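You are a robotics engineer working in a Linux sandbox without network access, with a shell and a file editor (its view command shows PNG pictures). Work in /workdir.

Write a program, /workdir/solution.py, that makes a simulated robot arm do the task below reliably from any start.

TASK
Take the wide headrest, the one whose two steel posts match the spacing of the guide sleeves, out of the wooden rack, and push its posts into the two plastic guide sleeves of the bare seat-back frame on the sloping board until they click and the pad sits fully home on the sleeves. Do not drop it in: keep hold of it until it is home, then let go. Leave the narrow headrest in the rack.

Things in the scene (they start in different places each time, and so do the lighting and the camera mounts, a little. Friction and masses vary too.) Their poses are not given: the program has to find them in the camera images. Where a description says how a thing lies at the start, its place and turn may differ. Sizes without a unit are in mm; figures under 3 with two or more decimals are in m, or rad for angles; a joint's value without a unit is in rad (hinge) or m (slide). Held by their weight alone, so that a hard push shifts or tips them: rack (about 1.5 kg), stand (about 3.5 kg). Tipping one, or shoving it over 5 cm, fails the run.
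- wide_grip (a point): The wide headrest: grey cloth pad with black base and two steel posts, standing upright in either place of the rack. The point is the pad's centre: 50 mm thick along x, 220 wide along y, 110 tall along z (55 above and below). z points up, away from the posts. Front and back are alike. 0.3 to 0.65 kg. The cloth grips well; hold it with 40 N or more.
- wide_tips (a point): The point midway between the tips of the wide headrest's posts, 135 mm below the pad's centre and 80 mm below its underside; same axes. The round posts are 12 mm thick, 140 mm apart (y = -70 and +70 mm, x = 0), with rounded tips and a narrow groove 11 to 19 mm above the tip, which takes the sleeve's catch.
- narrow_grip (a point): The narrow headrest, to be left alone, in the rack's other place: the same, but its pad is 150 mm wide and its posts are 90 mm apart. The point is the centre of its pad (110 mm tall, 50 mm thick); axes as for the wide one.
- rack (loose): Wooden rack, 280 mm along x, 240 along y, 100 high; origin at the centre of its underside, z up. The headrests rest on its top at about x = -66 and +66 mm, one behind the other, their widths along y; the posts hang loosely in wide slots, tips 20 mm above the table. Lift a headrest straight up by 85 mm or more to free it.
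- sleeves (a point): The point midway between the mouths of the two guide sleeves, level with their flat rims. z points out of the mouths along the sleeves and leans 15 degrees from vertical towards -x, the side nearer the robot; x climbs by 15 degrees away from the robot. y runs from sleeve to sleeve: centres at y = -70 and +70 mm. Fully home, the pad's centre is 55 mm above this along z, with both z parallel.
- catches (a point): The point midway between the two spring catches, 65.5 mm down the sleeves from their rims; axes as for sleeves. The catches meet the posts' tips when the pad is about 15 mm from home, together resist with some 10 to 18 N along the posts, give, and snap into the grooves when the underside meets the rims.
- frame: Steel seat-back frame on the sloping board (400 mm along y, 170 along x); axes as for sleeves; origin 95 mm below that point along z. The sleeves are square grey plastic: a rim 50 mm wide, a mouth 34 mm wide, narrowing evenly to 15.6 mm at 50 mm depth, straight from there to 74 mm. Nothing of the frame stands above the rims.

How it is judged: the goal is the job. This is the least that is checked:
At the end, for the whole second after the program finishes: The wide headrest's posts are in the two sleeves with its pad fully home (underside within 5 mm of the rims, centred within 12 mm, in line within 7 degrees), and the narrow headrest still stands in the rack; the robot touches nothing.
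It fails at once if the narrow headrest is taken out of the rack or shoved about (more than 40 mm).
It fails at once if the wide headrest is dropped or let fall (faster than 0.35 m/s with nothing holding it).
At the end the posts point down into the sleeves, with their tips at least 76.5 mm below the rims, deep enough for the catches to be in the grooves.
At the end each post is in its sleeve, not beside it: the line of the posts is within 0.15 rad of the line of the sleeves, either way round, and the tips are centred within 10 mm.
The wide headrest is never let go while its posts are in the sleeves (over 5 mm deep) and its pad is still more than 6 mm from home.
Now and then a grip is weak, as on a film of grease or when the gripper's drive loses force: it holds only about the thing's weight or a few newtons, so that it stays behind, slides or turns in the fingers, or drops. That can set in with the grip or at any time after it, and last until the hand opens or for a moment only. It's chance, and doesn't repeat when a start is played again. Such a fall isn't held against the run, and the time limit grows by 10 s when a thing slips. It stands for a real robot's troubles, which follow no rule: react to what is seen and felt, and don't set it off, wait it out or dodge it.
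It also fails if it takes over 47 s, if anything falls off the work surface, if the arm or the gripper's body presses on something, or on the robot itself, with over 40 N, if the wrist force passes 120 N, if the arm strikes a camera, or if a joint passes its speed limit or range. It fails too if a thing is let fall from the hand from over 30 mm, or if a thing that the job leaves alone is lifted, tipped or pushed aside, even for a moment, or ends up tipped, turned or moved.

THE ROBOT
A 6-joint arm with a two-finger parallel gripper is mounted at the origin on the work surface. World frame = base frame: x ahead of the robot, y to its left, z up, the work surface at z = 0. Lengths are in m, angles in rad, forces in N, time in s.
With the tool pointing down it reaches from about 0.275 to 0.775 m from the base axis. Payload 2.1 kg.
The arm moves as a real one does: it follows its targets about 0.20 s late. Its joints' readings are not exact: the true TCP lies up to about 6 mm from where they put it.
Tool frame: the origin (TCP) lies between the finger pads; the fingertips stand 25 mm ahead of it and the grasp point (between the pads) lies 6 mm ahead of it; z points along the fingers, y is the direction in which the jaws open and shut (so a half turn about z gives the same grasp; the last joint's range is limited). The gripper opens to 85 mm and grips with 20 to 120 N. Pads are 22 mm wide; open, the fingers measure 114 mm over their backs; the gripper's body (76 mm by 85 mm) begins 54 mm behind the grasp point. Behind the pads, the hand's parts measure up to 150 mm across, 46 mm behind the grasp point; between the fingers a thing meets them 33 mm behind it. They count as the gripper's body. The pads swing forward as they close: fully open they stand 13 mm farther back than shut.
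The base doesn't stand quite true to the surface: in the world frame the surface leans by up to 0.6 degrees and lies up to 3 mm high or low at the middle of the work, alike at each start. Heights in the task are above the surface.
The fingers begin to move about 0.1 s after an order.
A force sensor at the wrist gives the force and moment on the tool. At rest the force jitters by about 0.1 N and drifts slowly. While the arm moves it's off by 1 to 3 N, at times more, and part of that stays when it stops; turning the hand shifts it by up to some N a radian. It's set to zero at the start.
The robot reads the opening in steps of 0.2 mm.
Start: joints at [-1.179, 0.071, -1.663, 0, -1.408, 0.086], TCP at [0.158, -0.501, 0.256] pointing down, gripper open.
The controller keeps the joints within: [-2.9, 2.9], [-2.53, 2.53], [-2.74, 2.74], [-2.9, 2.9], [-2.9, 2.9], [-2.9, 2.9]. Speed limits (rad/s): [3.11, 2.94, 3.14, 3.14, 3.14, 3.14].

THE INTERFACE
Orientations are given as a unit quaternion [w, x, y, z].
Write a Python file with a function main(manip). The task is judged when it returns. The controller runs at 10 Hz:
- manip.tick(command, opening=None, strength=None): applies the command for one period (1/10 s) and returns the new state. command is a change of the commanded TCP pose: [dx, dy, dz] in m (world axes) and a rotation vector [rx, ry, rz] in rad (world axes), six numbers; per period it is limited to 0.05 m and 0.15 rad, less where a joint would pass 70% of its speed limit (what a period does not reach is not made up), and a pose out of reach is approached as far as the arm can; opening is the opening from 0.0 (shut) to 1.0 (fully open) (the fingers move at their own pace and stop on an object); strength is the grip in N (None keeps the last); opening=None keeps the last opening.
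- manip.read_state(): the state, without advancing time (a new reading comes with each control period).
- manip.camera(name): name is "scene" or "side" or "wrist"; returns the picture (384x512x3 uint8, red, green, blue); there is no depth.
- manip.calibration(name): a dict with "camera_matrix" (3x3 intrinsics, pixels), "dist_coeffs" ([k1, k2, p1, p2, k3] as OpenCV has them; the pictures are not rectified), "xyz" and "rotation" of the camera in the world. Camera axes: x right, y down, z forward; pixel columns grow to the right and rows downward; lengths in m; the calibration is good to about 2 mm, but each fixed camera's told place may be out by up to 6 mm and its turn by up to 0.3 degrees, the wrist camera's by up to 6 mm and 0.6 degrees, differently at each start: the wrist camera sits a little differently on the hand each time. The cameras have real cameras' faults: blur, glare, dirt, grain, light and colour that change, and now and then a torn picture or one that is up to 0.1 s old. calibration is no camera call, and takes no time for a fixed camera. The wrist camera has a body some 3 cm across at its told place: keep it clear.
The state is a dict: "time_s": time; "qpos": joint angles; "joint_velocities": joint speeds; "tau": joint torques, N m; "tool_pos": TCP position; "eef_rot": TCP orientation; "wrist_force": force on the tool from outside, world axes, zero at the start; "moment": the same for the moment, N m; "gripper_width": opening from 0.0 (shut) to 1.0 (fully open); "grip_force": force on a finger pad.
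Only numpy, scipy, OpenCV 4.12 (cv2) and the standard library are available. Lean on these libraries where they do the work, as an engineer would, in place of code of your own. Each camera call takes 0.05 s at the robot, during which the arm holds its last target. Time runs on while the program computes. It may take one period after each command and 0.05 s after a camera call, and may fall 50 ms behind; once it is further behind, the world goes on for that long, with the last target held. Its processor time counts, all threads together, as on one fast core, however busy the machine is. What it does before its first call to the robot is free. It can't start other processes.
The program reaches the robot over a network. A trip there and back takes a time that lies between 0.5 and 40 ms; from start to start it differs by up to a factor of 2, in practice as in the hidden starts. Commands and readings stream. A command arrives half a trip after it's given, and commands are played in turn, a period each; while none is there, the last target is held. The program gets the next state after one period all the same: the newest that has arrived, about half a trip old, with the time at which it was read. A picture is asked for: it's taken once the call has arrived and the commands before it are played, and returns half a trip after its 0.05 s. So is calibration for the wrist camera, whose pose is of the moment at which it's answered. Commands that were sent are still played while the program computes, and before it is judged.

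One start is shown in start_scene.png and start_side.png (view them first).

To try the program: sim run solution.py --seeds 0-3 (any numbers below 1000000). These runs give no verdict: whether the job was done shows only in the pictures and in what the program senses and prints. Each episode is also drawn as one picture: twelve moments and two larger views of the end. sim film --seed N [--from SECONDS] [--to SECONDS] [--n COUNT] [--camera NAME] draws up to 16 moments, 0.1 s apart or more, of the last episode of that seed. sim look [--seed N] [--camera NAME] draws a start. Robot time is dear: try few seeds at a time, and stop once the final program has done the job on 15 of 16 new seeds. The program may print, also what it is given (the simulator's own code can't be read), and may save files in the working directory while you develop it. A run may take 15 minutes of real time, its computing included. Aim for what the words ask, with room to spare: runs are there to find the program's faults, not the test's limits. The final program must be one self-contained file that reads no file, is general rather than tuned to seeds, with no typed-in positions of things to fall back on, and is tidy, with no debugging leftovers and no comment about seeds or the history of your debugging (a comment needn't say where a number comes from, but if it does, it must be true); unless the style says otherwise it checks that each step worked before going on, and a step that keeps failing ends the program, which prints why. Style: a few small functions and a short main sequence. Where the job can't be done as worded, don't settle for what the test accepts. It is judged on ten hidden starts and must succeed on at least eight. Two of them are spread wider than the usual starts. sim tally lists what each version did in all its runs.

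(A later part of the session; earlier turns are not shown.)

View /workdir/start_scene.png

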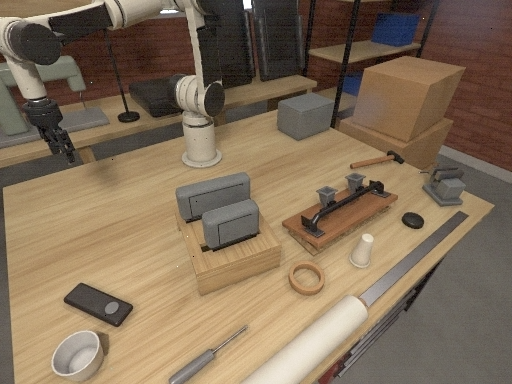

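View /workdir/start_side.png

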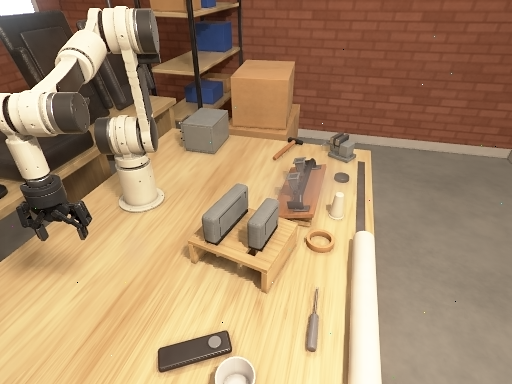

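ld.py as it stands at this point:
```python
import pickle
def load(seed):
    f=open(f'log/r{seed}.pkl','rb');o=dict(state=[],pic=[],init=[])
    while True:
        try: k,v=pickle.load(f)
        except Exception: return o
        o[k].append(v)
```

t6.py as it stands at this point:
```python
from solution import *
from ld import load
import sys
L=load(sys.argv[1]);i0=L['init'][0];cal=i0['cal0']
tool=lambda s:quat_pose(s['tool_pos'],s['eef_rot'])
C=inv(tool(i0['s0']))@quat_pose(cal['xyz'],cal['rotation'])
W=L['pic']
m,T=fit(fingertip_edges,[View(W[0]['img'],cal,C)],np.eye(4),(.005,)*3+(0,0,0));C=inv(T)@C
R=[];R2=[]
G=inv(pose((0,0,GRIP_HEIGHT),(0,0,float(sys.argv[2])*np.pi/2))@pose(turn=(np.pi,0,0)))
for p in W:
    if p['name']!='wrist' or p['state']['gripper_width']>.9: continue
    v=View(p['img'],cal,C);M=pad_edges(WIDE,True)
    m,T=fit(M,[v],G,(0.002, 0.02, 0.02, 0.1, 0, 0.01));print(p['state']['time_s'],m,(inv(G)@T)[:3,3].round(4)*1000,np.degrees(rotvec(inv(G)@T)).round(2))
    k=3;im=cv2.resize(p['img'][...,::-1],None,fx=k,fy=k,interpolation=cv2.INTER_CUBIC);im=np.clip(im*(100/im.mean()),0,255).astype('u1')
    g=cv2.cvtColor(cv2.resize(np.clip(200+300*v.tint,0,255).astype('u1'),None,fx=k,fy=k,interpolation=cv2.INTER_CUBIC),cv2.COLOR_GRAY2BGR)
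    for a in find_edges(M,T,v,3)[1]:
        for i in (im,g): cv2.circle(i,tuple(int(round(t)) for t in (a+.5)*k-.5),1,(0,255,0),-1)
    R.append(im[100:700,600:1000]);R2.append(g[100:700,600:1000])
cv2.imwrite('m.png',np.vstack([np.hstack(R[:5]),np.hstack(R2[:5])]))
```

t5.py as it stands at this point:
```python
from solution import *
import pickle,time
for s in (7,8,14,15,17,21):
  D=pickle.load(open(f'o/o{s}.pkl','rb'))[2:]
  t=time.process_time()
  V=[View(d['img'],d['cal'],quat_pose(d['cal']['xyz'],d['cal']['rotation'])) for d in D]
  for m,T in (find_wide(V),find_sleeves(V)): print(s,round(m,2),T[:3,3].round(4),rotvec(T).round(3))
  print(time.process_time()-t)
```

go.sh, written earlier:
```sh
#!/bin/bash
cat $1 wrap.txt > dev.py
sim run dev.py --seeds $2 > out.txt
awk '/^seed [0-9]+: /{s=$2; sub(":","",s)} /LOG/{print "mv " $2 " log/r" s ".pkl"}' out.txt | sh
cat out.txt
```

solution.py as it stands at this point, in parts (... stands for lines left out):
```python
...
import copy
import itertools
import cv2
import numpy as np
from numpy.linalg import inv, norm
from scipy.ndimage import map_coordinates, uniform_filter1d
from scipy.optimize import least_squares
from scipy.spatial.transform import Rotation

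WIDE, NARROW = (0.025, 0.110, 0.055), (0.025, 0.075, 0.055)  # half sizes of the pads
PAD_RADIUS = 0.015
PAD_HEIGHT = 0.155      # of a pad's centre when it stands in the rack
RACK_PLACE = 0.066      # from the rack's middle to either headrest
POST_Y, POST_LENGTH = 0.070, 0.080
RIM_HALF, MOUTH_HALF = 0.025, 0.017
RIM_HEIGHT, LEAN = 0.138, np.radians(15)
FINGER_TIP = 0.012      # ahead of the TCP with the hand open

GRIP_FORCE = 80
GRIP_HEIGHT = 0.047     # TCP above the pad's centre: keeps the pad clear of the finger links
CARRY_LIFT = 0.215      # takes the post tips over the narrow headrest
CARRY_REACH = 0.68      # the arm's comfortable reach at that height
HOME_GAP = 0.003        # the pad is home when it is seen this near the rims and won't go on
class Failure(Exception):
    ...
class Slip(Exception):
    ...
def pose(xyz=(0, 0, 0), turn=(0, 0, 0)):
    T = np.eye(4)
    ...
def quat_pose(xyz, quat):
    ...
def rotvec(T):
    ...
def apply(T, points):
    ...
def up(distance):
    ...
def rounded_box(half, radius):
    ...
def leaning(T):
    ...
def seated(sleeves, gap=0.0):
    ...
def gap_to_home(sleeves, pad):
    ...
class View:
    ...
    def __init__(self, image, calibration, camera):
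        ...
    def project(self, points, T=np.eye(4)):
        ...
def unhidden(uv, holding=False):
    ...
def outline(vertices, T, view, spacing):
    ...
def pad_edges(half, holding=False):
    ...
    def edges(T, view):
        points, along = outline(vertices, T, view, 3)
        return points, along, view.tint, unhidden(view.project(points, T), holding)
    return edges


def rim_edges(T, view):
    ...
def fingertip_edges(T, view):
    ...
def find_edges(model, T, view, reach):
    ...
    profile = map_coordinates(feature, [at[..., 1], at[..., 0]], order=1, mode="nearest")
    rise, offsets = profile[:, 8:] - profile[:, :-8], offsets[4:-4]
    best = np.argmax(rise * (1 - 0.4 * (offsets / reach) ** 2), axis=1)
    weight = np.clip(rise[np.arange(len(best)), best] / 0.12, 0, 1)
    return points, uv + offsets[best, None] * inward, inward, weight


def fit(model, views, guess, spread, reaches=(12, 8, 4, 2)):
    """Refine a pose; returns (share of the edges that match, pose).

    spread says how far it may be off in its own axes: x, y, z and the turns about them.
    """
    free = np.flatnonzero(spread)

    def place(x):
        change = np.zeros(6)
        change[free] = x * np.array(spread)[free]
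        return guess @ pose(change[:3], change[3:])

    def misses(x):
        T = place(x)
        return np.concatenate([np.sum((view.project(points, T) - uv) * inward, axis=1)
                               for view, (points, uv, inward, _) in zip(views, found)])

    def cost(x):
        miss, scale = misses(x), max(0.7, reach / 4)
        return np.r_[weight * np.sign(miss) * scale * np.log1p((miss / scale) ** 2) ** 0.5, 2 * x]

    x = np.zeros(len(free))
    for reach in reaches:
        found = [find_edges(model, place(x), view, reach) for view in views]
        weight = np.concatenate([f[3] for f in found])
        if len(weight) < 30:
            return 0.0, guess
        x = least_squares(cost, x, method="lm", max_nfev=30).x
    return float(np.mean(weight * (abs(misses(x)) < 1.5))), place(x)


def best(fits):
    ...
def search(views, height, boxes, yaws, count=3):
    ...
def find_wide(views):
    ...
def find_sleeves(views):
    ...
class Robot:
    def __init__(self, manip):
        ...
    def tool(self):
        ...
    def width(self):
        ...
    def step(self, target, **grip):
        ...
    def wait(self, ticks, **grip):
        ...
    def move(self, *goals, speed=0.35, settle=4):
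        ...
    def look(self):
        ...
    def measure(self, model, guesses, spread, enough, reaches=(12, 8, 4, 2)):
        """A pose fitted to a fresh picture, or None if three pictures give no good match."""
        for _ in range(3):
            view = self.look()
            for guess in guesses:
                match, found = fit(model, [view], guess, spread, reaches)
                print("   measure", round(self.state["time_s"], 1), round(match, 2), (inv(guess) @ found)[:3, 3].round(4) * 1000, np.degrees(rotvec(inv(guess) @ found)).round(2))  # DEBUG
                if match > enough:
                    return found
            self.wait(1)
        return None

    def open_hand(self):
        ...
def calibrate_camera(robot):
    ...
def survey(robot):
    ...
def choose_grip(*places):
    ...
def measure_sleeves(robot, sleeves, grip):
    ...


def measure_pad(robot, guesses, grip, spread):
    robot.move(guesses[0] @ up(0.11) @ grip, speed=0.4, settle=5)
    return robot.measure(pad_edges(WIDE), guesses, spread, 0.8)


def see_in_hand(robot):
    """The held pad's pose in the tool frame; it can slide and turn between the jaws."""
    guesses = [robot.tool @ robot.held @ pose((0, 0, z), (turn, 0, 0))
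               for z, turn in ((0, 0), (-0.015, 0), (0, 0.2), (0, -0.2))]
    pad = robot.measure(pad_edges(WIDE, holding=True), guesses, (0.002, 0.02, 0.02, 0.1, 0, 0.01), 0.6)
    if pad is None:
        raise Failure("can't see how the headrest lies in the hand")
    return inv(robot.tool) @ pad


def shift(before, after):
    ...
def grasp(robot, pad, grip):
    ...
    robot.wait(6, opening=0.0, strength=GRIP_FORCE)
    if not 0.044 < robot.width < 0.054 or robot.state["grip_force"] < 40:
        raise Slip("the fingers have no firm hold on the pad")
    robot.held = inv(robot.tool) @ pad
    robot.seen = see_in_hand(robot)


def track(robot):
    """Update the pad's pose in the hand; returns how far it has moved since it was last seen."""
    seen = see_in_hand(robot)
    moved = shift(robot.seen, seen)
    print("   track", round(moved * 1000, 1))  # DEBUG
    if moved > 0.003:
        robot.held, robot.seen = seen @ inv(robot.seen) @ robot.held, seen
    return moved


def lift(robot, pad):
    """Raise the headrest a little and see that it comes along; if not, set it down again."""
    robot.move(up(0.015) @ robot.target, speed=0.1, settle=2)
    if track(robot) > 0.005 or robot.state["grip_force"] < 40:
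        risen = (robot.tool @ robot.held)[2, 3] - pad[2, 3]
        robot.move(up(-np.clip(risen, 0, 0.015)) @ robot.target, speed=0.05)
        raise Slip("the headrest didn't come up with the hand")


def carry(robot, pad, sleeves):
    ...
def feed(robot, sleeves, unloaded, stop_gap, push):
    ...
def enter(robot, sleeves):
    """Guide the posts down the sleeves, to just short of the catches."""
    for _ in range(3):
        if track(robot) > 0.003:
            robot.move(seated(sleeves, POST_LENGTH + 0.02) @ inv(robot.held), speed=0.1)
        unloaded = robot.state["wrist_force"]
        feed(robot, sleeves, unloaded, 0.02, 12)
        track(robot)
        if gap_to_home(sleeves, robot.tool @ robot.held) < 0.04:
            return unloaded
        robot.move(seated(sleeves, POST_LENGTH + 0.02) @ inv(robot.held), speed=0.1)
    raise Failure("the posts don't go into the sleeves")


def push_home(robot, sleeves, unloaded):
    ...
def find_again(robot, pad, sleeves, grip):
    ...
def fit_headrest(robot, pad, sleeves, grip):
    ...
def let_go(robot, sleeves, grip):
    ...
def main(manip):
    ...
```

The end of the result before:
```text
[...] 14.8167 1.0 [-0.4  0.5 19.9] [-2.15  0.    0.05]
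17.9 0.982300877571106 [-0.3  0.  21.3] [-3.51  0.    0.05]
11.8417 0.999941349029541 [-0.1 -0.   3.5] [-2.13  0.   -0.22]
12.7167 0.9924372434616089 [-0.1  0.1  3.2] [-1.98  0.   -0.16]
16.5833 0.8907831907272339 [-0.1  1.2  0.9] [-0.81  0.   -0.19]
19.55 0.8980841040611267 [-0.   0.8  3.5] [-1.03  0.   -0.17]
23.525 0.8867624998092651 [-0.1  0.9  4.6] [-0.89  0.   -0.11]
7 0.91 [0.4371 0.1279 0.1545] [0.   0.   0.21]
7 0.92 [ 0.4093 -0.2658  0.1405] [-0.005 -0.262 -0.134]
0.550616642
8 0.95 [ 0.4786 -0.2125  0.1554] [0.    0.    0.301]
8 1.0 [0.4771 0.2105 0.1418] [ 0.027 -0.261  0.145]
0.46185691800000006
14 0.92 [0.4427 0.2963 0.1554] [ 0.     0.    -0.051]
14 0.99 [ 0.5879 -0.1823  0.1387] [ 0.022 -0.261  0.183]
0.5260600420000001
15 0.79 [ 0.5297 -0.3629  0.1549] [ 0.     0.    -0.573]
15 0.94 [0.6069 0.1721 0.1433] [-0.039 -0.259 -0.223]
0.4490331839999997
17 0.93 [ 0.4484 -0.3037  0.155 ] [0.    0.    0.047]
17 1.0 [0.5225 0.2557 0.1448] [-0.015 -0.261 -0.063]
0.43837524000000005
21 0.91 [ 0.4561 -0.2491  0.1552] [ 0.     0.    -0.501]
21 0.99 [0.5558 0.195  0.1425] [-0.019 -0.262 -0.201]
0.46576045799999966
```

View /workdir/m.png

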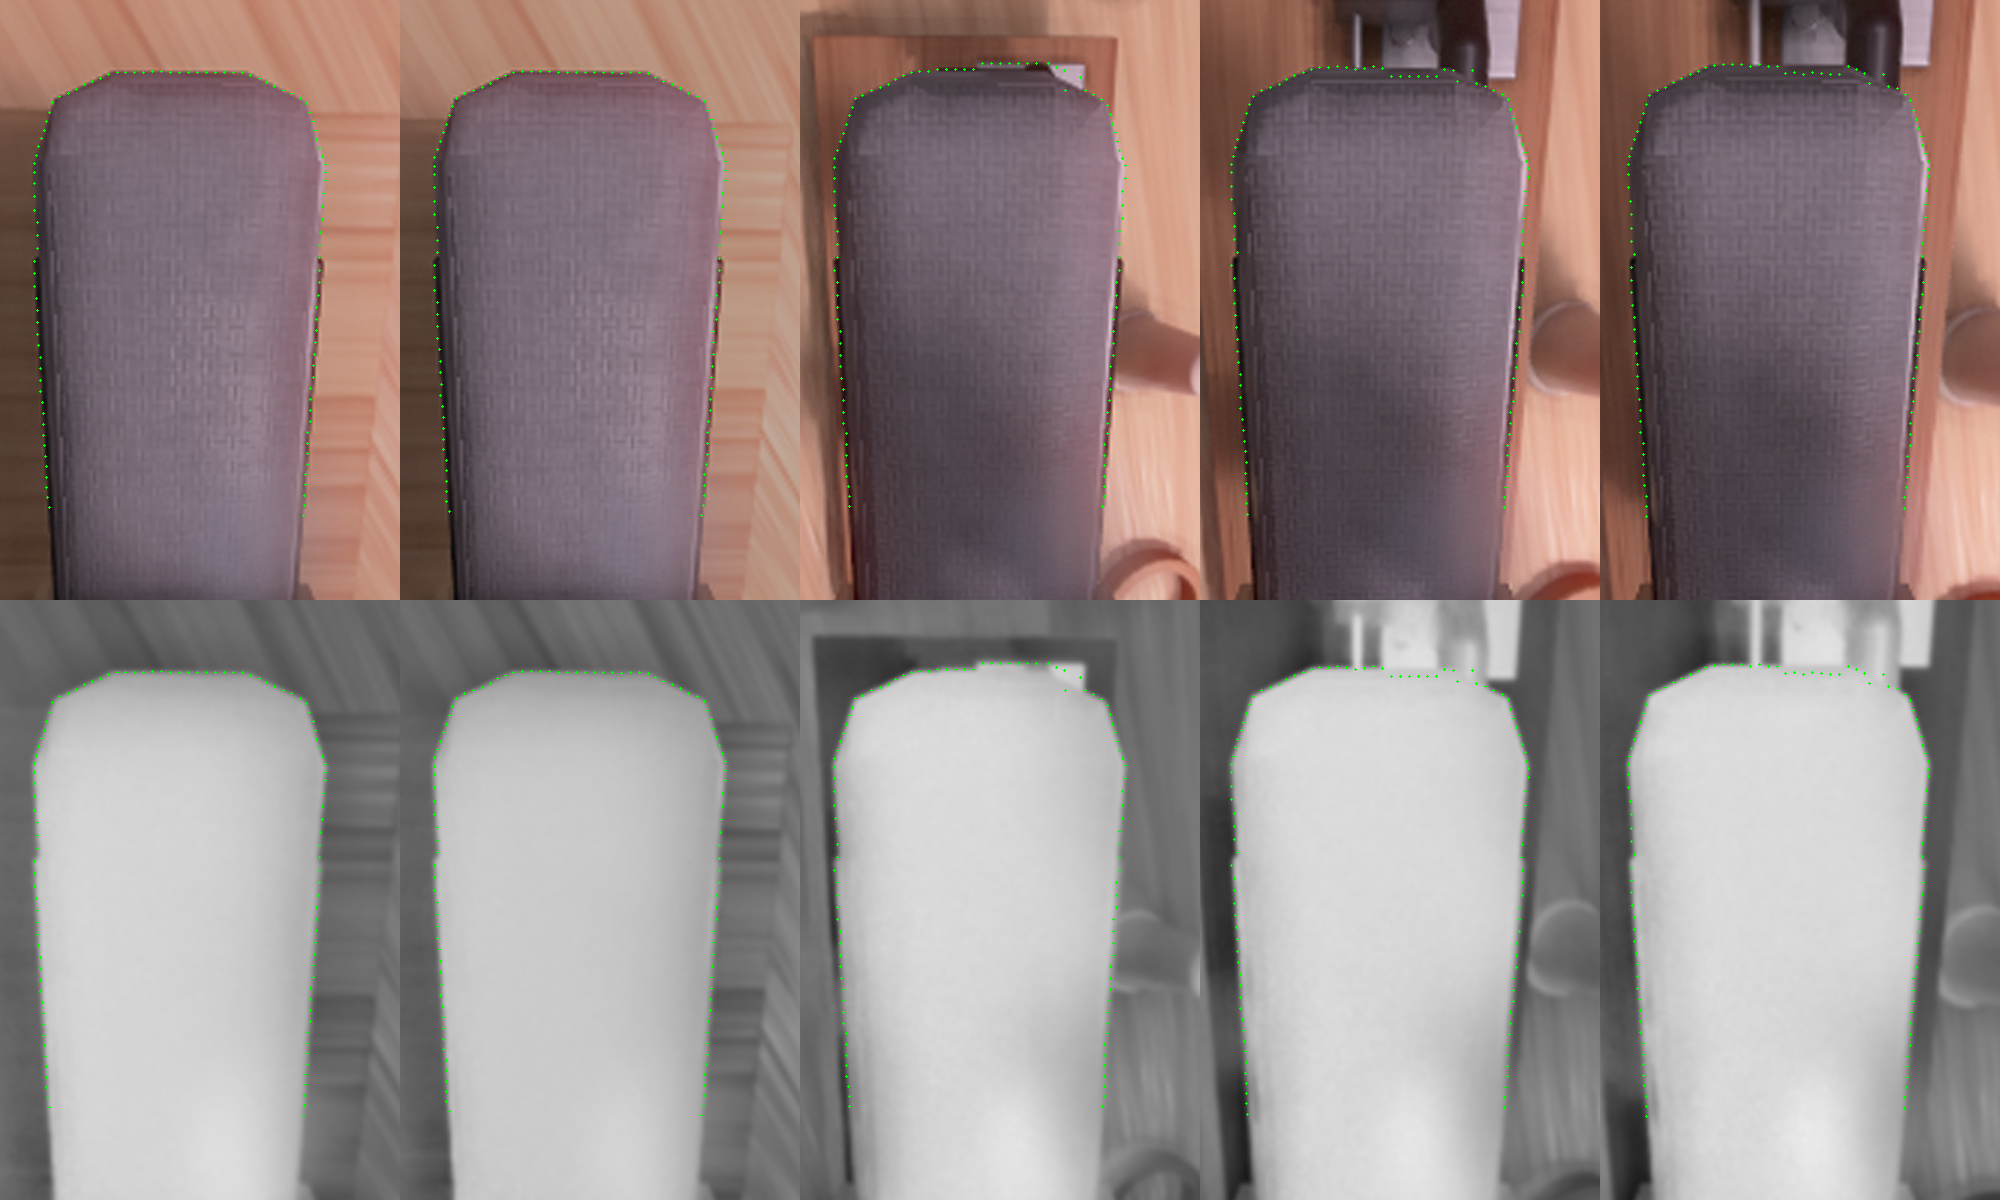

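```bash
cd /workdir; cat > t7.py <<'E'
from solution import *
import solution as S
from ld import load
tool=lambda s:quat_pose(s['tool_pos'],s['eef_rot'])
np.set_printoptions(precision=4,suppress=True)
V=[]
for r in ('7','7a'):
    L=load(r);i0=L['init'][0];cal=i0['cal0']
    C=pose((.0017,.0006,.0034))@inv(tool(i0['s0']))@quat_pose(cal['xyz'],cal['rotation'])
    W=[p for p in L['pic'] if p['name']=='wrist']
    V+=[View(p['img'],cal,tool(p['state'])@C) for p in W[4:7]]
def model(r,hx,xp,zp,yp=.08):
    vertices=rounded_box((hx,.11,.055),r)
    def e(T,view):
        p,a=outline(vertices,T,view,3)
        s=abs(p[:,1])<yp
        p[s,0]=np.sign(p[s,0])*xp;p[s,2]=zp
        return p,a,view.tint,unhidden(view.project(p,T))
    return e
T0=pose((0.4418,0.1286,0.1546),(0,0,.2111))
def cost(z):
    M=model(*z[6:]);T=T0@pose(z[:3],z[3:6]*[1,0,1]);o=[]
    for v in V:
        p,uv,n,w=find_edges(M,T,v,3);o.append(np.log1p(np.sum((v.project(p,T)-uv)*n,1)**2/.3)*w)
    return np.concatenate(o).mean()
from scipy.optimize import minimize
z=np.r_[np.zeros(6),.015,.025,.0265,.035]
print(cost(np.r_[np.zeros(6),.015,.025,.025,.04]))
for i in range(2):
  o=minimize(lambda u:cost(z+u*np.r_[[.001]*3,[.005]*3,.001,.001,.001,.003]),np.zeros(10),method='Nelder-Mead',options=dict(initial_simplex=np.vstack([np.zeros(10),np.eye(10)]),maxfev=1200));z=z+o.x*np.r_[[.001]*3,[.005]*3,.001,.001,.001,.003];print(z*1000,o.fun)
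v=V[5];print([(y,v.project(np.array([z[8],y,z[9]]),T0@pose(z[:3])).round(1)) for y in (-.075,-.08,-.085,-.09)])
E
python3 t7.py
```

```text
0.7232683749162434
[-0.3506  0.2797  0.0238 -0.5444  3.9005  0.5223 14.9693 24.8469 26.2384
 35.4773] 0.4433731618665941
[-0.3453  0.2981 -0.0099 -0.3183  5.2293  0.6485 14.8886 24.8115 26.2652
 35.4058] 0.4394736803060211
[(-0.075, array([212.7, 134.8])), (-0.08, array([212.1, 124.2])), (-0.085, array([211.4, 113.2])), (-0.09, array([210.6, 101.9]))]
```

```bash
cd /workdir; python3 - <<'E'
s=open('solution.py').read()
s=s.replace('''        points, along = outline(vertices, T, view, 3)
''','''        points, along = outline(vertices, T, view, 3)
        if abs((inv(T) @ view.camera)[0, 3]) < half[0]:  # from straight above, the piping shows
            x, y, z = PIPING
            sides = abs(points[:, 1]) < half[1] - y
            points[sides, 0], points[sides, 2] = np.copysign(x, points[sides, 0]), z
''')
s=s.replace('''PAD_HEIGHT =''','''PIPING = 0.0263, 0.029, 0.0355  # the seam on a pad's faces: its x, its distance from the ends, its z
PAD_HEIGHT =''',1)
a=s.index("def see_in_hand");b=s.index("def carry")
s=s[:a]+'''def moved_in_hand(robot):
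    """Look whether the pad has slid or turned between the jaws, and if so note how it now lies."""
    model, before = pad_edges(WIDE, holding=True), robot.tool @ robot.held
    guesses = [before @ pose((0, 0, z), (turn, 0, 0))
               for z, turn in ((0, 0), (-0.015, 0), (0.012, 0), (0, 0.2), (0, -0.2))]
    pad = robot.measure(model, guesses, (0.002, 0.02, 0.02, 0.1, 0, 0.01), 0.65)
    if pad is None:
        raise Failure("can't see how the headrest lies in the hand")
    gain = agreement(model, [robot.view], pad, 2) - agreement(model, [robot.view], before, 2)
    print("   gain", round(gain, 2))  # DEBUG
    if gain > 0.12:
        robot.held = inv(robot.tool) @ pad
    return gain > 0.12


def grasp(robot, pad, grip):
    robot.move(pad @ up(0.04) @ grip, speed=0.2, settle=0)
    robot.move(pad @ grip, speed=0.1, settle=3)
    robot.wait(6, opening=0.0, strength=GRIP_FORCE)
    if not 0.044 < robot.width < 0.054 or robot.state["grip_force"] < 40:
        raise Slip("the fingers have no firm hold on the pad")
    pad = robot.measure(pad_edges(WIDE, holding=True), [pad], (0.005, 0.01, 0.01, 0, 0, 0.03), 0.65)
    if pad is None:
        raise Slip("the pad isn't seen between the fingers")
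    robot.held = inv(robot.tool) @ pad


def lift(robot, pad):
    """Raise the headrest a little and see that it comes along; if not, set it down again."""
    robot.move(up(0.015) @ robot.target, speed=0.1, settle=2)
    if moved_in_hand(robot) or robot.state["grip_force"] < 40:
        risen = (robot.tool @ robot.held)[2, 3] - pad[2, 3]
        robot.move(up(-np.clip(risen, 0, 0.015)) @ robot.target, speed=0.05)
        raise Slip("the headrest didn't come up with the hand")


'''+s[b:]
s=s.replace("if track(robot) > 0.003:","if moved_in_hand(robot):").replace("track(robot)","moved_in_hand(robot)")
s=s.replace('''            view = self.look()
            for guess in guesses:
                match, found = fit(model, [view],''','''            self.view = self.look()
            for guess in guesses:
                match, found = fit(model, [self.view],''')
s=s.replace('''def fit(model''','''def agreement(model, views, T, tolerance):
    """The share of the model's edges that the pictures show within tolerance pixels."""
    hits = []
    for view in views:
        points, uv, _, weight = find_edges(model, T, view, tolerance + 1)
        hits.extend(weight * (norm(view.project(points, T) - uv, axis=1) < tolerance))
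    return float(np.mean(hits)) if hits else 0.0


def fit(model''')
s=s.replace("return float(np.mean(weight * (abs(misses(x)) < 1.5))), place(x)","return agreement(model, views, place(x), 1.5), place(x)")
open('solution.py','w').write(s)
E
for r in 7 7a 15; do python3 t6.py $r 1; done; python3 t5.py
cat > weak1.txt <<'E'

_feed=feed
def feed(robot,sleeves,unloaded,stop_gap,push):
    if stop_gap<0: robot.wait(3,opening=0.595,strength=20)
    return _feed(robot,sleeves,unloaded,stop_gap,push)
E
cat solution.py weak1.txt > w.py; ./go.sh w.py 17
```

```text
12.4083 1.0 [0.1 0.6 8.6] [-2.21  0.    0.18]
13.375 1.0 [0.1 0.5 8.8] [-2.37  0.    0.2 ]
14.7333 1.0 [-0.1  1.   7.6] [-1.49  0.    0.12]
17.8167 0.9632750749588013 [0.1 0.8 8.1] [-1.88  0.    0.27]
24.3 0.879585862159729 [0.2 0.5 8.6] [-2.25  0.    0.24]
12.4917 1.0 [ 0.   0.5 19.5] [-2.33  0.    0.19]
13.4583 1.0 [ 0.1  0.5 19.5] [-2.34  0.    0.22]
14.8167 1.0 [-0.1  0.8 18.8] [-1.85  0.    0.15]
17.9 0.9736841917037964 [ 0.1  0.6 19.4] [-2.53  0.    0.26]
11.8417 1.0 [0.  0.6 1.7] [-1.44  0.   -0.14]
12.7167 0.9940668940544128 [-0.   0.8  1.1] [-1.2   0.   -0.17]
16.5833 0.8571921586990356 [-0.   2.1 -1.5] [ 0.17  0.   -0.18]
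19.55 0.8951024413108826 [0.1 1.7 1.3] [-0.08  0.   -0.17]
23.525 0.885827362537384 [0.  1.8 2.3] [ 0.14  0.   -0.06]
7 0.84 [0.4371 0.1279 0.1545] [0.   0.   0.21]
7 0.91 [ 0.4093 -0.2658  0.1405] [-0.005 -0.262 -0.134]
0.5091605960000001
8 0.92 [ 0.4785 -0.2125  0.1552] [0.    0.    0.301]
8 1.0 [0.4771 0.2105 0.1418] [ 0.027 -0.261  0.145]
0.4560134149999999
14 0.9 [0.4427 0.2963 0.1554] [ 0.     0.    -0.051]
14 0.96 [ 0.5879 -0.1823  0.1387] [ 0.022 -0.261  0.183]
0.454038454
15 0.78 [ 0.5297 -0.3629  0.1549] [ 0.     0.    -0.573]
15 0.89 [0.6069 0.1721 0.1433] [-0.039 -0.259 -0.223]
0.4300896759999997
17 0.92 [ 0.4482 -0.3038  0.1548] [0.    0.    0.046]
17 1.0 [0.5225 0.2557 0.1448] [-0.015 -0.261 -0.063]
0.4176795699999998
21 0.9 [ 0.4562 -0.2492  0.1549] [ 0.     0.    -0.501]
21 0.99 [0.5558 0.195  0.1425] [-0.019 -0.262 -0.201]
0.4369399679999999
seed 17: ran (31.76 s, 0.38 s of it while the program computed)
  peaks (forces smoothed over 0.04 s; joint_speed as a share of its limit): {'wrist_N': 24.69, 'joint_speed': 0.36}
  printed:
    LOG log/3596da.pkl
       measure 0.0 0.99 [ 1.9 -0.2 -5.4] [ 0. -0. -0.]
       survey 0.96 0.99 [ 0.446 -0.303  0.155] 0.05 [0.521 0.254 0.142] -0.06
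       measure 6.9 0.98 [-2.4  1.3 -5.5] [-0.   -0.   -0.04]
       measure 9.4 1.0 [ 0.4 -0.8 -5. ] [ 0.    0.   -0.44]
       measure 11.9 1.0 [-0.  -0.4  0.5] [0.  0.  0.2]
       measure 12.8 1.0 [0.  0.9 2.1] [ 1.84 -0.   -0.01]
       gain 0.0
       measure 16.6 0.91 [-0.   0.9  2.4] [ 2.01 -0.   -0.01]
       gain -0.0
          16.6 100.0 [  0.6  -0.3 101.4] [0. 0. 0.] 83 47.8
          16.8 95.0 [  0.4  -0.2 100.7] [-0.1  0.4  0.6] 83 47.8
          16.9 90.2 [ 0.4  0.2 99.1] [0.6 0.5 0.6] 83 47.8
          17.0 85.5 [ 0.   0.3 95.2] [-0.5 -0.4  0.7] 83 47.8
          17.1 80.8 [-0.1  0.1 90.6] [ 0.1  0.7 -0.2] 83 47.8
          17.2 75.8 [ 0.  -0.1 85.9] [-0.8  0.8 -0.7] 83 47.8
          17.3 70.8 [ 0.1 -0.1 81.2] [-0.2 -0.2 -0.3] 83 47.8
          17.4 65.8 [ 0.2 -0.2 76.3] [-0.2  0.4 -0. ] 83 47.8
          17.5 60.8 [ 0.2 -0.2 71.3] [0.2 1.3 0.1] 83 47.8
          17.6 55.8 [ 0.2 -0.2 66.4] [-1.  -0.3  0.2] 83 47.8
          17.7 50.9 [ 0.2 -0.2 61.4] [-0.7  0.8  0.6] 83 47.8
          17.8 46.1 [ 0.2 -0.2 56.4] [ 0.9 -0.  -0.2] 83 47.8
          17.9 41.1 [ 0.2 -0.2 51.6] [-0.3  0.5  0.1] 83 47.8
          18.0 36.7 [ 0.2 -0.2 46.7] [ 0.8 -0.1 -0.3] 83 47.8
          18.1 32.8 [ 0.2 -0.2 41.9] [0.4 0.4 0.3] 83 47.8
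          18.2 29.5 [ 0.1 -0.2 37.5] [-0.4 -0.4 -0.2] 83 47.8
          18.3 26.6 [ 0.1 -0.2 33.7] [ 0.1 -0.  -0.1] 83 47.8
          18.4 24.0 [ 0.2 -0.2 30.3] [-0.6  0.2  0.4] 83 47.8
          18.5 21.9 [ 0.2 -0.2 27.4] [-0.2  0.1  0.8] 83 47.8
          18.6 20.1 [ 0.2 -0.2 24.8] [-0.   0.2  0. ] 83 47.8
          18.7 18.4 [ 0.2 -0.2 22.6] [-0.7  0.1  0.7] 83 47.8
       measure 18.7 0.86 [-0.   1.   2.6] [ 2.01 -0.   -0.  ]
       gain 0.01
          19.1 18.4 [ 0.6 -0.1 19.4] [-2.2  2.3  5.6] 2 50.5
          19.2 17.3 [ 0.6 -0.1 19.4] [-0.4  0.8  5.7] 1 50.5
          19.3 16.3 [ 0.6 -0.  19.1] [-0.5  0.2  7.5] 1 50.5
          19.4 15.4 [ 0.6 -0.1 18. ] [0.7 0.2 6.2] 0 50.5
          19.5 14.4 [ 0.5 -0.2 16.8] [1.3 0.3 5.1] 0 50.5
          19.6 13.5 [ 0.4 -0.2 15.8] [ 1.5 -0.2  5.8] 0 50.5
          19.7 12.6 [ 0.3 -0.2 14.9] [1.6 0.3 5.6] 0 50.5
          19.8 11.7 [ 0.2 -0.2 13.9] [1.1 0.3 5.4] 0 50.5
          19.9 10.9 [ 0.2 -0.2 13. ] [ 1.1 -0.1  4.8] 0 50.5
          20.0 10.0 [ 0.2 -0.2 12.1] [1.  0.  5.1] 0 50.5
          20.1 9.2 [ 0.1 -0.2 11.3] [ 0.7 -0.   5.5] 0 50.5
          20.2 8.5 [ 0.1 -0.1 10.5] [1.6 0.  5.8] 0 50.5
          20.3 7.8 [ 0.1 -0.1  9.7] [1.7 0.4 6.2] 0 50.5
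          20.4 7.1 [ 0.1 -0.2  8.9] [ 1.5 -0.2  5.8] 0 50.5
          20.5 6.5 [ 0.1 -0.2  8.2] [1.4 0.  5.7] 0 50.5
          20.6 5.9 [ 0.1 -0.2  7.6] [1.5 0.1 5.7] 0 50.5
          20.7 5.3 [ 0.2 -0.2  6.9] [1.4 0.4 5.6] 0 50.5
          20.8 4.7 [ 0.2 -0.2  6.3] [1.7 0.3 5.8] 0 50.5
          20.9 4.1 [ 0.2 -0.2  5.7] [1.4 0.2 5.9] 0 50.5
          21.0 3.6 [ 0.2 -0.2  5.1] [1.2 0.2 5.8] 0 50.5
          21.1 3.1 [ 0.2 -0.2  4.5] [1.8 0.3 5.6] 0 50.5
          21.2 2.6 [ 0.2 -0.2  4. ] [ 1.3 -0.3  5.5] 0 50.5
          21.3 2.1 [ 0.2 -0.2  3.5] [ 1.6 -0.1  5.7] 0 50.5
          21.4 1.6 [ 0.2 -0.2  3. ] [1.4 0.2 5.7] 0 50.5
          21.5 1.2 [ 0.2 -0.2  2.5] [1.6 0.1 5.4] 0 50.5
          21.6 0.7 [ 0.2 -0.2  2. ] [ 1.3 -0.   5.4] 0 50.5
          21.7 0.2 [ 0.2 -0.2  1.6] [1.4 0.  5.3] 0 50.5
          21.8 -0.2 [ 0.2 -0.2  1.1] [1.2 0.2 5.7] 0 50.5
          21.9 -0.7 [ 0.2 -0.2  0.6] [1.2 0.4 5.5] 0 50.5
          22.0 -1.2 [ 0.2 -0.2  0.2] [1.5 0.1 5.3] 0 50.5
          22.1 -1.6 [ 0.2 -0.2 -0.3] [ 1.3 -0.1  5.7] 0 50.5
          22.2 -2.1 [ 0.2 -0.2 -0.8] [1.3 0.3 5.6] 0 50.5
          22.3 -2.5 [ 0.2 -0.2 -1.2] [1.4 0.5 5.9] 0 50.5
          22.4 -3.0 [ 0.2 -0.2 -1.7] [1.  0.2 5.8] 0 50.5
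          22.5 -3.4 [ 0.2 -0.2 -2.1] [ 1.4 -0.1  6. ] 0 50.5
          22.6 -3.9 [ 0.2 -0.2 -2.6] [1.5 0.1 6. ] 0 50.5
          22.7 -4.3 [ 0.2 -0.2 -3. ] [1.3 0.3 5.7] 0 50.5
          22.8 -4.8 [ 0.2 -0.2 -3.5] [1.4 0.2 5.8] 0 50.5
          22.9 -5.3 [ 0.2 -0.2 -3.9] [0.9 0.  5.8] 0 50.5
          23.0 -5.7 [ 0.2 -0.2 -4.4] [1.4 0.3 5.7] 0 50.5
          23.1 -6.2 [ 0.2 -0.2 -4.9] [1.2 0.  5.6] 0 50.5
          23.2 -6.6 [ 0.2 -0.2 -5.3] [ 1.5 -0.   5.9] 0 50.5
          23.3 -7.1 [ 0.2 -0.2 -5.8] [1.5 0.  5.6] 0 50.5
          23.4 -7.5 [ 0.2 -0.2 -6.2] [1.3 0.2 5.8] 0 50.5
          23.5 -8.0 [ 0.2 -0.2 -6.7] [1.5 0.1 5.6] 0 50.5
          23.6 -8.5 [ 0.2 -0.2 -7.1] [1.4 0.  5.5] 0 50.5
       measure 23.6 0.87 [-0.1  1.6 11.6] [2.19 0.   0.09]
       gain 0.81
          23.9 3.2 [0.1 1.4 3.6] [ 1.4 -0.1  5.6] 0 50.5
          24.1 2.7 [0.1 1.5 3.6] [ 1.5 -0.1  5.8] 0 50.5
          24.1 2.2 [0.1 1.5 3.4] [ 1.6 -0.   5.6] 0 50.5
          24.2 1.7 [0.1 1.5 3. ] [ 1.5 -0.6  5.6] 0 50.5
          24.4 1.2 [0.1 1.4 2.5] [1.5 0.  5.6] 0 50.5
          24.4 0.7 [0.1 1.4 2. ] [ 1.5 -0.3  5.5] 0 50.5
          24.6 0.2 [0.1 1.4 1.6] [ 1.3 -0.1  5.8] 0 50.5
          24.6 -0.2 [0.1 1.4 1.1] [1.6 0.1 5.8] 0 50.5
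          24.8 -0.7 [0.1 1.4 0.6] [1.8 0.6 6.1] 0 50.5
          24.9 -1.2 [0.1 1.4 0.2] [1.9 0.2 5.9] 0 50.5
          24.9 -1.7 [ 0.1  1.4 -0.3] [1.7 0.1 5.9] 0 50.5
          25.1 -2.1 [ 0.1  1.4 -0.8] [1.6 0.3 5.6] 0 50.5
          25.1 -2.6 [ 0.1  1.4 -1.3] [1.6 0.4 5.9] 0 50.5
          25.2 -3.1 [ 0.1  1.4 -1.7] [ 2.1 -0.   5.9] 0 50.5
          25.4 -3.6 [ 0.1  1.4 -2.2] [1.6 0.2 6. ] 0 50.5
          25.4 -4.0 [ 0.1  1.4 -2.7] [1.7 0.3 5.8] 0 50.5
          25.6 -4.5 [ 0.1  1.4 -3.2] [1.7 0.3 5.6] 0 50.5
          25.6 -5.0 [ 0.1  1.4 -3.6] [1.4 0.4 5.7] 0 50.5
          25.8 -5.5 [ 0.1  1.4 -4.1] [1.2 0.1 5.8] 0 50.5
          25.9 -5.9 [ 0.1  1.4 -4.6] [ 0.9 -0.1  5.9] 0 50.5
          25.9 -6.4 [ 0.1  1.4 -5.1] [ 1.3 -0.1  5.5] 0 50.5
          26.1 -6.9 [ 0.1  1.4 -5.5] [1.6 0.2 5.8] 0 50.5
          26.1 -7.4 [ 0.1  1.4 -6. ] [ 1.5 -0.2  5.4] 0 50.5
          26.2 -7.9 [ 0.1  1.4 -6.5] [1.5 0.2 5.6] 0 50.5
          26.4 -8.3 [ 0.1  1.4 -7. ] [ 1.5 -0.1  5.3] 0 50.5
       measure 26.4 0.88 [-0.   0.7 12. ] [0.34 0.   0.09]
       gain 0.84
          26.7 3.7 [0.1 1.7 4.1] [1.6 0.2 5.7] 0 50.5
          26.8 3.1 [0.1 1.7 4.1] [1.5 0.2 5.7] 0 50.5
          26.9 2.6 [0.1 1.7 3.9] [1.6 0.5 5.6] 0 50.5
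          27.0 2.1 [0.1 1.7 3.5] [1.7 0.1 6.2] 0 50.5
          27.1 1.6 [0.2 1.7 3. ] [ 2.  -0.   6.2] 0 50.5
          27.2 1.1 [0.2 1.7 2.6] [1.6 0.  7.3] 0 50.5
          27.3 0.6 [0.2 1.8 2.2] [ 1.3 -0.   8.2] 0 50.5
          27.4 0.2 [0.2 1.8 1.7] [ 1.3 -0.3 10. ] 0 50.5
          27.5 -0.2 [0.2 1.8 1.3] [ 1.2 -0.  11.4] 0 50.5
          27.6 -0.6 [0.3 1.8 1. ] [ 0.5 -0.2 12.8] 0 50.5
          27.7 -1.0 [0.3 1.9 0.7] [-0.1 -0.1 14.1] 1 50.5
          27.8 -1.3 [0.3 1.9 0.4] [-0.3 -0.2 15.5] 1 50.5
          27.9 -1.6 [0.3 1.9 0.2] [-0.7 -0.6 17. ] 1 50.5
          28.0 -1.9 [ 0.3  2.  -0. ] [-1.2 -0.7 18.3] 1 50.7
          28.1 -2.2 [ 0.3  2.  -0.2] [-1.8 -0.8 19.6] 1 50.7
          28.2 -2.4 [ 0.3  2.  -0.4] [-2.3 -0.6 20.3] 1 50.7
          28.3 -2.6 [ 0.3  2.1 -0.6] [-2.8 -1.  21.3] 1 50.7
          28.4 -2.8 [ 0.4  2.1 -0.7] [-3.1 -0.9 22.1] 2 50.7
          28.5 -3.0 [ 0.4  2.1 -0.9] [-3.3 -1.  22.3] 2 50.7
          28.6 -3.2 [ 0.4  2.1 -1. ] [-3.5 -0.8 24.2] 2 50.7
          28.7 -3.3 [ 0.4  2.2 -1.1] [-3.5 -0.5 24. ] 2 50.7
          28.8 -3.5 [ 0.4  2.2 -1.2] [-3.2 -0.7 24.5] 2 50.7
          28.9 -3.6 [ 0.4  2.2 -1.3] [-3.3 -0.4 25.4] 2 50.7
          29.0 -3.7 [ 0.4  2.2 -1.4] [-3.6 -0.4 26.1] 2 50.7
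          29.1 -3.8 [ 0.4  2.2 -1.5] [-3.  -0.5 26.1] 2 50.7
          29.2 -4.0 [ 0.4  2.2 -1.6] [-3.  -0.5 26.7] 2 50.7
          29.3 -4.1 [ 0.4  2.2 -1.6] [-3.2 -0.2 26.6] 2 50.7
          29.4 -4.2 [ 0.4  2.2 -1.7] [-3.1 -0.4 27.3] 2 50.7
          29.5 -4.2 [ 0.4  2.3 -1.8] [-2.4 -0.3 27.2] 2 50.7
          29.6 -4.3 [ 0.4  2.3 -1.8] [-2.4 -0.4 27.5] 2 50.7
          29.7 -4.4 [ 0.4  2.3 -1.9] [-2.5 -0.3 28.5] 2 50.7
          29.8 -4.5 [ 0.4  2.3 -1.9] [-2.8 -0.3 29.1] 2 50.7
       measure 29.8 0.87 [-0.1  0.1  7.8] [ 0.59  0.   -0.02]
       gain 0.79
          30.2 3.3 [0.2 2.1 5.8] [-2.6 -0.4 28.2] 2 50.7
          30.3 3.2 [0.2 2.1 5.8] [-2.6 -0.5 28.4] 2 50.7
          30.4 3.2 [0.2 2.1 5.8] [-2.9 -0.2 28.5] 2 50.7
       measure 30.4 0.88 [0.1 0.1 0.4] [ 0.13 -0.   -0.03]
       gain 0.01
    Stopped: the pad sticks 6 mm from home; still holding it
seed 17 drawn, picture: /workdir/pics/film_14_17.png
1 run
```

```bash
cd /workdir; cp log/r17.pkl log/r17w.pkl; cat > t8.py <<'E'
from solution import *
from ld import load
tool=lambda s:quat_pose(s['tool_pos'],s['eef_rot'])
np.set_printoptions(precision=2,suppress=True,linewidth=200)
L=load('17w');i0=L['init'][0];cal=i0['cal0'];W=L['pic']
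C=inv(tool(i0['s0']))@quat_pose(cal['xyz'],cal['rotation'])
m,T=fit(fingertip_edges,[View(W[0]['img'],cal,C)],np.eye(4),(.005,)*3+(0,0,0));C=inv(T)@C
R=[]
G=inv(pose((0,0,GRIP_HEIGHT),(0,0,np.pi/2))@pose(turn=(np.pi,0,0)))
for p,z in zip([W[i] for i in (5,8,9,10,11)],(0,0,.01,.02,.027)):
    v=View(p['img'],cal,C);M=pad_edges(WIDE,True)
    m,T=fit(M,[v],G@up(z),(0.002, 0.02, 0.02, 0, 0, 0.01));print(p['state']['time_s'],p['state']['tool_pos']*1000,m,(inv(G)@T)[:3,3].round(4)*1000)
    pt,uv,n,w=find_edges(M,T,v,3);r=np.sum((v.project(pt,T)-uv)*n,1)
    print([(round(y*1000),round(float(np.median(r[abs(abs(pt[:,1])-y)<.004])),1)) for y in np.arange(.108,.02,-.008)])
    k=3;im=cv2.resize(p['img'][...,::-1],None,fx=k,fy=k,interpolation=cv2.INTER_CUBIC);im=np.clip(im*(100/im.mean()),0,255).astype('u1')
    for a in v.project(pt,T): cv2.circle(im,tuple(int(round(t)) for t in (a+.5)*k-.5),1,(0,255,0),-1)
    R.append(im[0:1100,570:1030])
cv2.imwrite('m.png',np.hstack([R[i] for i in (0,2,3,4)]))
E
python3 t8.py; sim film --seed 17 --from 18.6 --to 30 --n 4 --camera scene
```

View /workdir/m.png

View /workdir/pics/part_5_17.png

```text
11.925 [ 447.11 -304.56  197.85] 1.0 [ 0.2 -0.  -0.5]
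[(108, 0.0), (100, 0.0), (92, -0.6), (84, -0.7), (76, 0.1), (68, 0.0), (60, 0.2), (52, 0.2), (44, 0.2), (36, 0.0), (28, 0.2)]
18.7167 [488.54 257.85 256.54] 0.8712389469146729 [ 0.3 -0.  -0.1]
[(108, -0.2), (100, -0.1), (92, -0.8), (84, -0.7), (76, 0.0), (68, 0.1), (60, 0.2), (52, 0.2), (44, 0.2), (36, 0.3), (28, 0.3)]
23.5833 [496.21 257.35 227.78] 0.8617663979530334 [ 0.3 -0.6  8.7]
[(108, 0.0), (100, -0.2), (92, -0.9), (84, -0.8), (76, 0.1), (68, 0.1), (60, 0.2), (52, 0.3), (44, 0.5), (36, 0.2), (28, nan)]
26.35 [499.18 257.15 216.7 ] 0.8768625855445862 [ 0.3 -0.8 20.3]
[(108, 0.0), (100, -0.3), (92, -1.0), (84, -1.0), (76, 0.3), (68, 0.3), (60, 0.3), (52, 0.3), (44, 0.3), (36, 0.5), (28, nan)]
29.8167 [501.25 257.53 210.06] 0.8295108675956726 [ 0.4 -0.3 27.3]
[(108, 0.0), (100, -0.8), (92, -1.1), (84, -1.0), (76, 0.2), (68, 0.5), (60, 0.4), (52, 0.5), (44, 0.5), (36, nan), (28, nan)]
picture: /workdir/pics/part_5_17.png
numpy/_core/fromnumeric.py:3860: RuntimeWarning: Mean of empty slice.
  return _methods._mean(a, axis=axis, dtype=dtype,
numpy/_core/_methods.py:144: RuntimeWarning: invalid value encountered in scalar divide
  ret = ret.dtype.type(ret / rcount)
```

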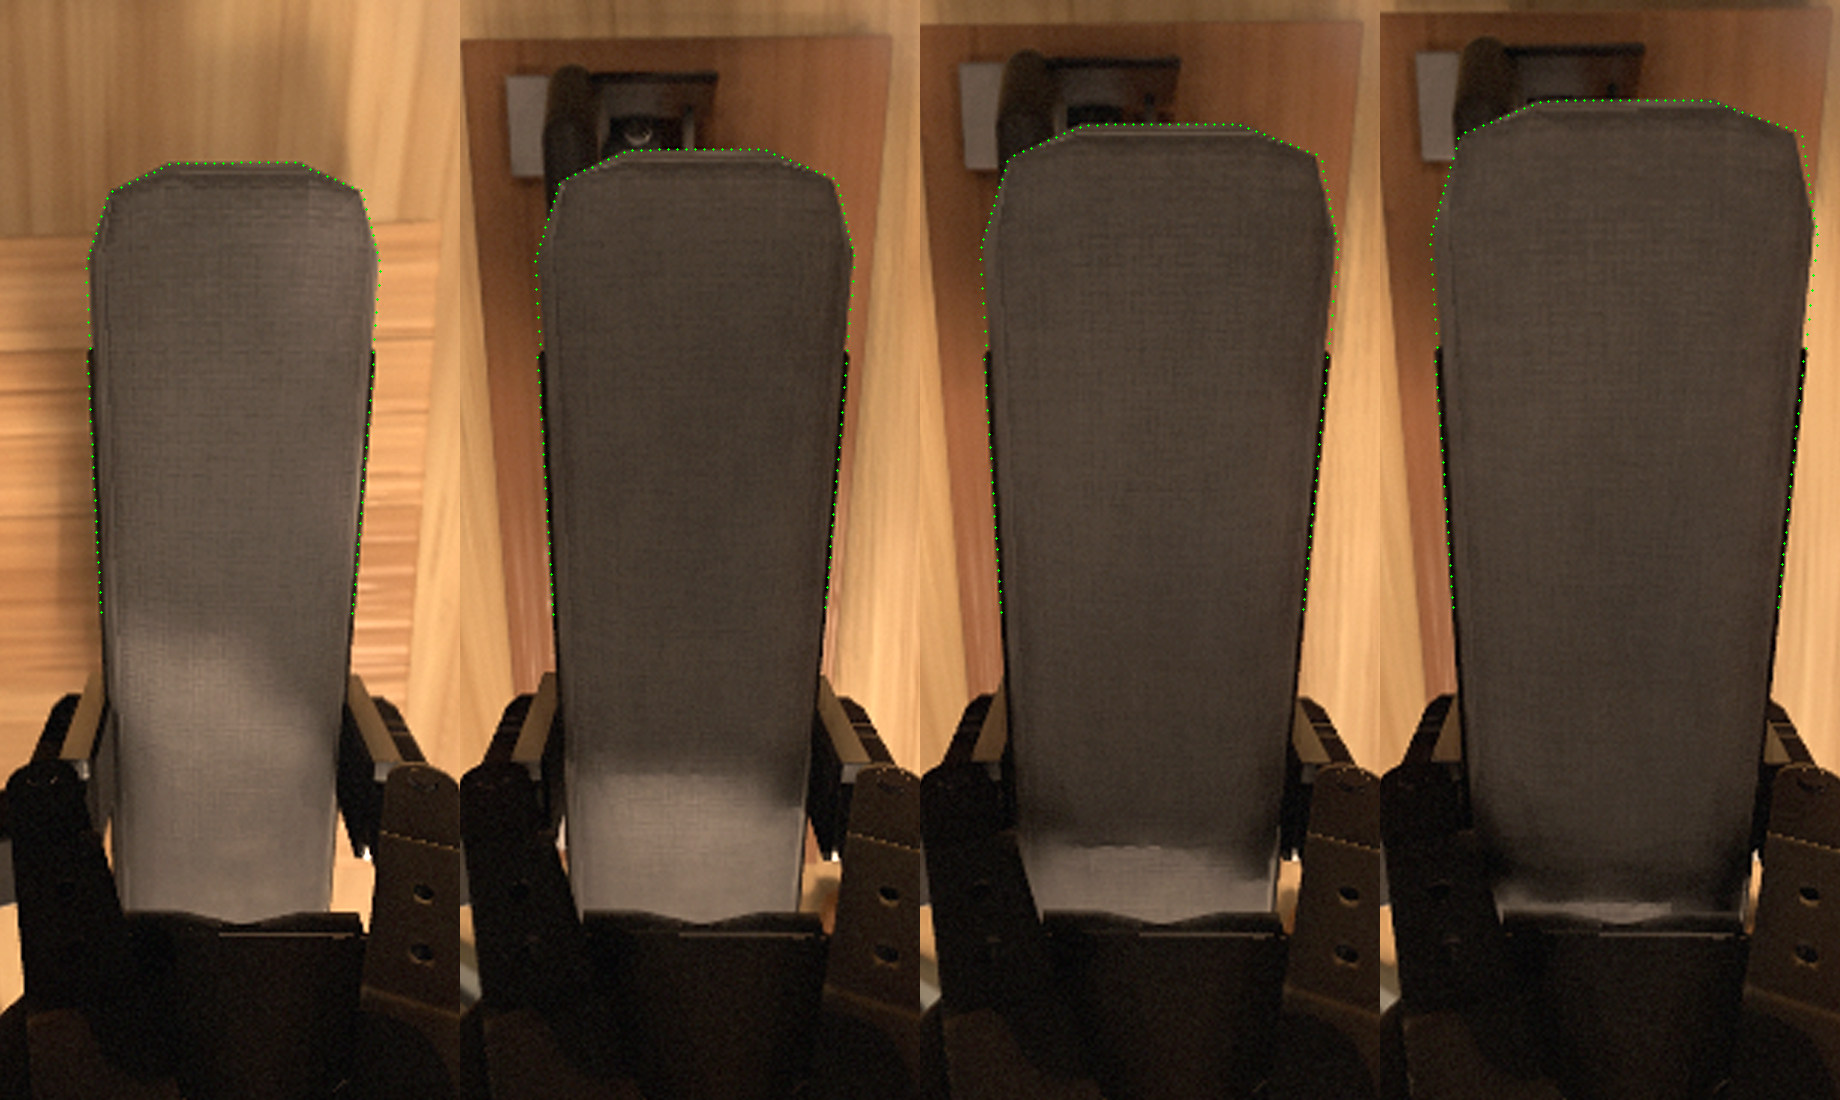

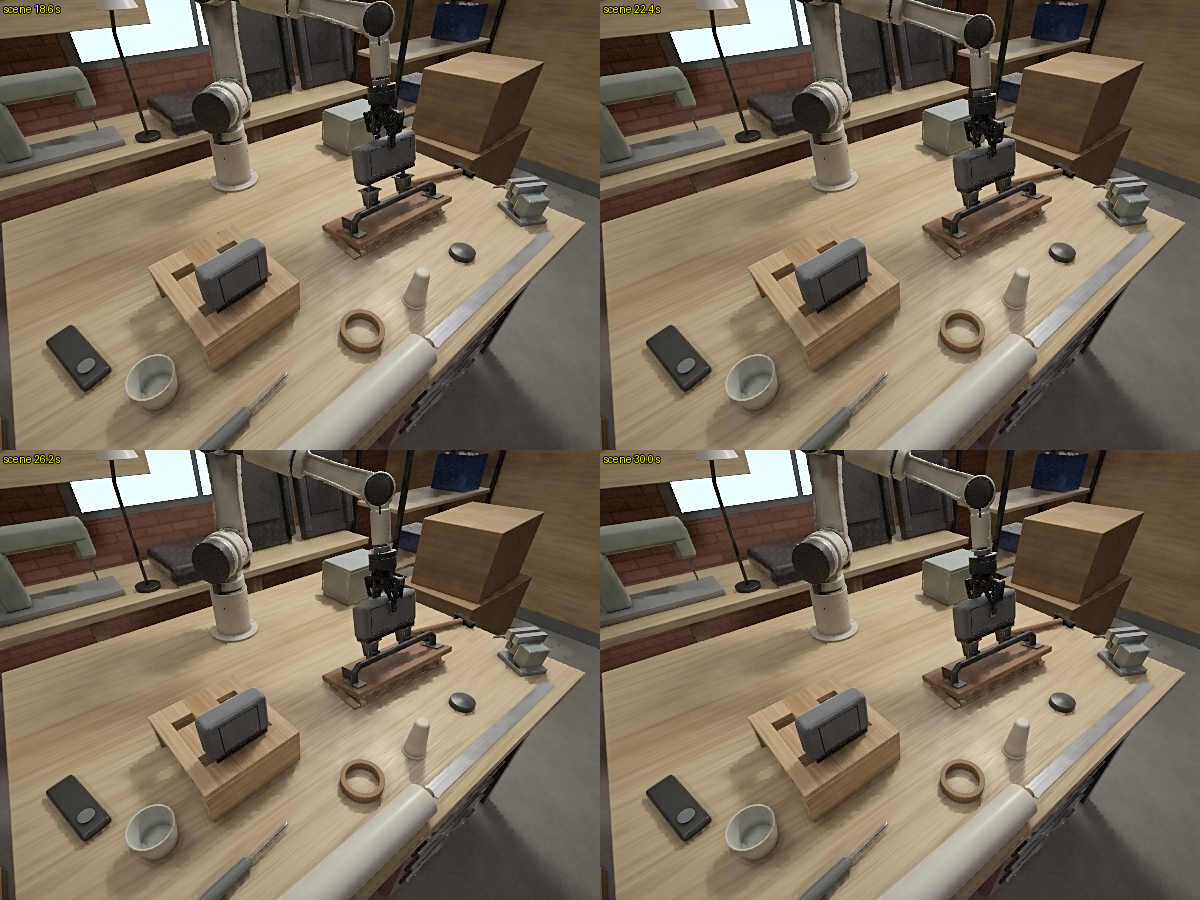

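```bash
cd /workdir; cat > t9.py <<'E'
from solution import *
import solution as S
from ld import load
tool=lambda s:quat_pose(s['tool_pos'],s['eef_rot'])
np.set_printoptions(precision=1,suppress=True,linewidth=200)
G=inv(pose((0,0,GRIP_HEIGHT),(0,0,np.pi/2))@pose(turn=(np.pi,0,0)))
D=[]
for r,zs in (('7',[7]*9),('7a',[18]*9),('15',[0]*9),('17w',[0,0,0,0,9,20,27,27])):
    L=load(r);i0=L['init'][0];cal=i0['cal0'];W=L['pic']
    C=inv(tool(i0['s0']))@quat_pose(cal['xyz'],cal['rotation'])
    m,T=fit(fingertip_edges,[View(W[0]['img'],cal,C)],np.eye(4),(.005,)*3+(0,0,0));C=inv(T)@C
    D+=[(View(p['img'],cal,C),G@up(z/1000)) for p,z in zip([p for p in W if p['name']=='wrist' and p['state']['gripper_width']<.9],zs)]
for hx,xp in ((.025,.0263),(.0246,.0263),(.0244,.0263),(.0242,.0263),(.024,.0261)):
    S.PIPING=(xp,.029,.0355);M=pad_edges((hx,.11,.055),True)
    o=[fit(M,[v],g,(0.002, 0.02, 0.02, 0.1, 0, 0.01))[1] for v,g in D]
    print(hx,xp,'\n',np.array([np.degrees(rotvec(inv(g)@T))[0] for T,(v,g) in zip(o,D)]),'\n',np.array([(inv(g)@T)[2,3]*1000 for T,(v,g) in zip(o,D)]))
E
python3 t9.py
```

```text
0.025 0.0263 
 [-2.1 -2.4 -1.7 -2.  -2.4 -2.4 -2.6 -2.  -2.6 -1.4 -1.2  0.2 -0.1  0.1 -2.  -2.2 -2.  -2.4 -2.3 -2.6 -3.3 -3.1] 
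 [ 1.6  2.   0.7  1.2  1.7  1.7  1.9  1.   1.6  1.7  1.1 -1.5  1.3  2.3  1.6  1.9  1.9  2.4  2.3  3.3  4.1  4.1]
0.0246 0.0263 
 [-0.9 -1.2 -0.5 -0.5 -0.8 -1.  -1.1 -0.6 -0.8 -0.1  0.1  1.8  1.5  2.1 -0.8 -0.8 -0.8 -0.7 -0.8 -0.8 -1.6 -1.5] 
 [ 0.9  1.2  0.1  0.1  0.5  0.7  0.7  0.1  0.1  0.7  0.3 -2.6  0.1  0.6  1.   1.1  1.1  1.2  1.1  1.7  2.7  2.7]
0.0244 0.0263 
 [ 0.3 -0.5  0.6  0.4 -0.1 -0.3 -0.5 -0.   0.   0.6  1.   2.7  2.7  3.1  0.2 -0.1 -0.  -0.  -0.1  0.  -0.7 -0.8] 
 [-0.3  0.6 -0.9 -0.5 -0.   0.2  0.4 -0.3 -0.5  0.2 -0.6 -3.3 -0.9 -0.3  0.3  0.6  0.5  0.7  0.6  1.   1.9  2.2]
0.0242 0.0263 
 [ 1.1  0.8  1.4  0.9  0.5  0.3  0.1  0.6  0.9  3.1  2.9  3.8  3.8  4.1  1.3  1.2  0.9  0.8  0.7  0.8  0.  -0.1] 
 [-0.9 -0.4 -1.5 -0.8 -0.4 -0.2 -0.  -0.8 -1.2 -2.2 -2.3 -4.1 -1.9 -0.9 -0.7 -0.6 -0.2  0.1  0.   0.3  1.3  1.7]
0.024 0.0261 
 [1.2 0.8 1.6 1.1 0.5 0.4 0.2 0.7 0.7 3.1 3.  3.7 4.1 4.3 1.4 1.3 1.  0.7 0.8 0.8 0.1 0. ] 
 [ 0.1  0.4 -0.8 -0.1  0.5  0.5  0.7  0.1 -0.1 -1.2 -1.4 -3.2 -1.2 -0.2  0.1  0.3  0.7  1.1  0.8  1.1  2.   2.2]
```

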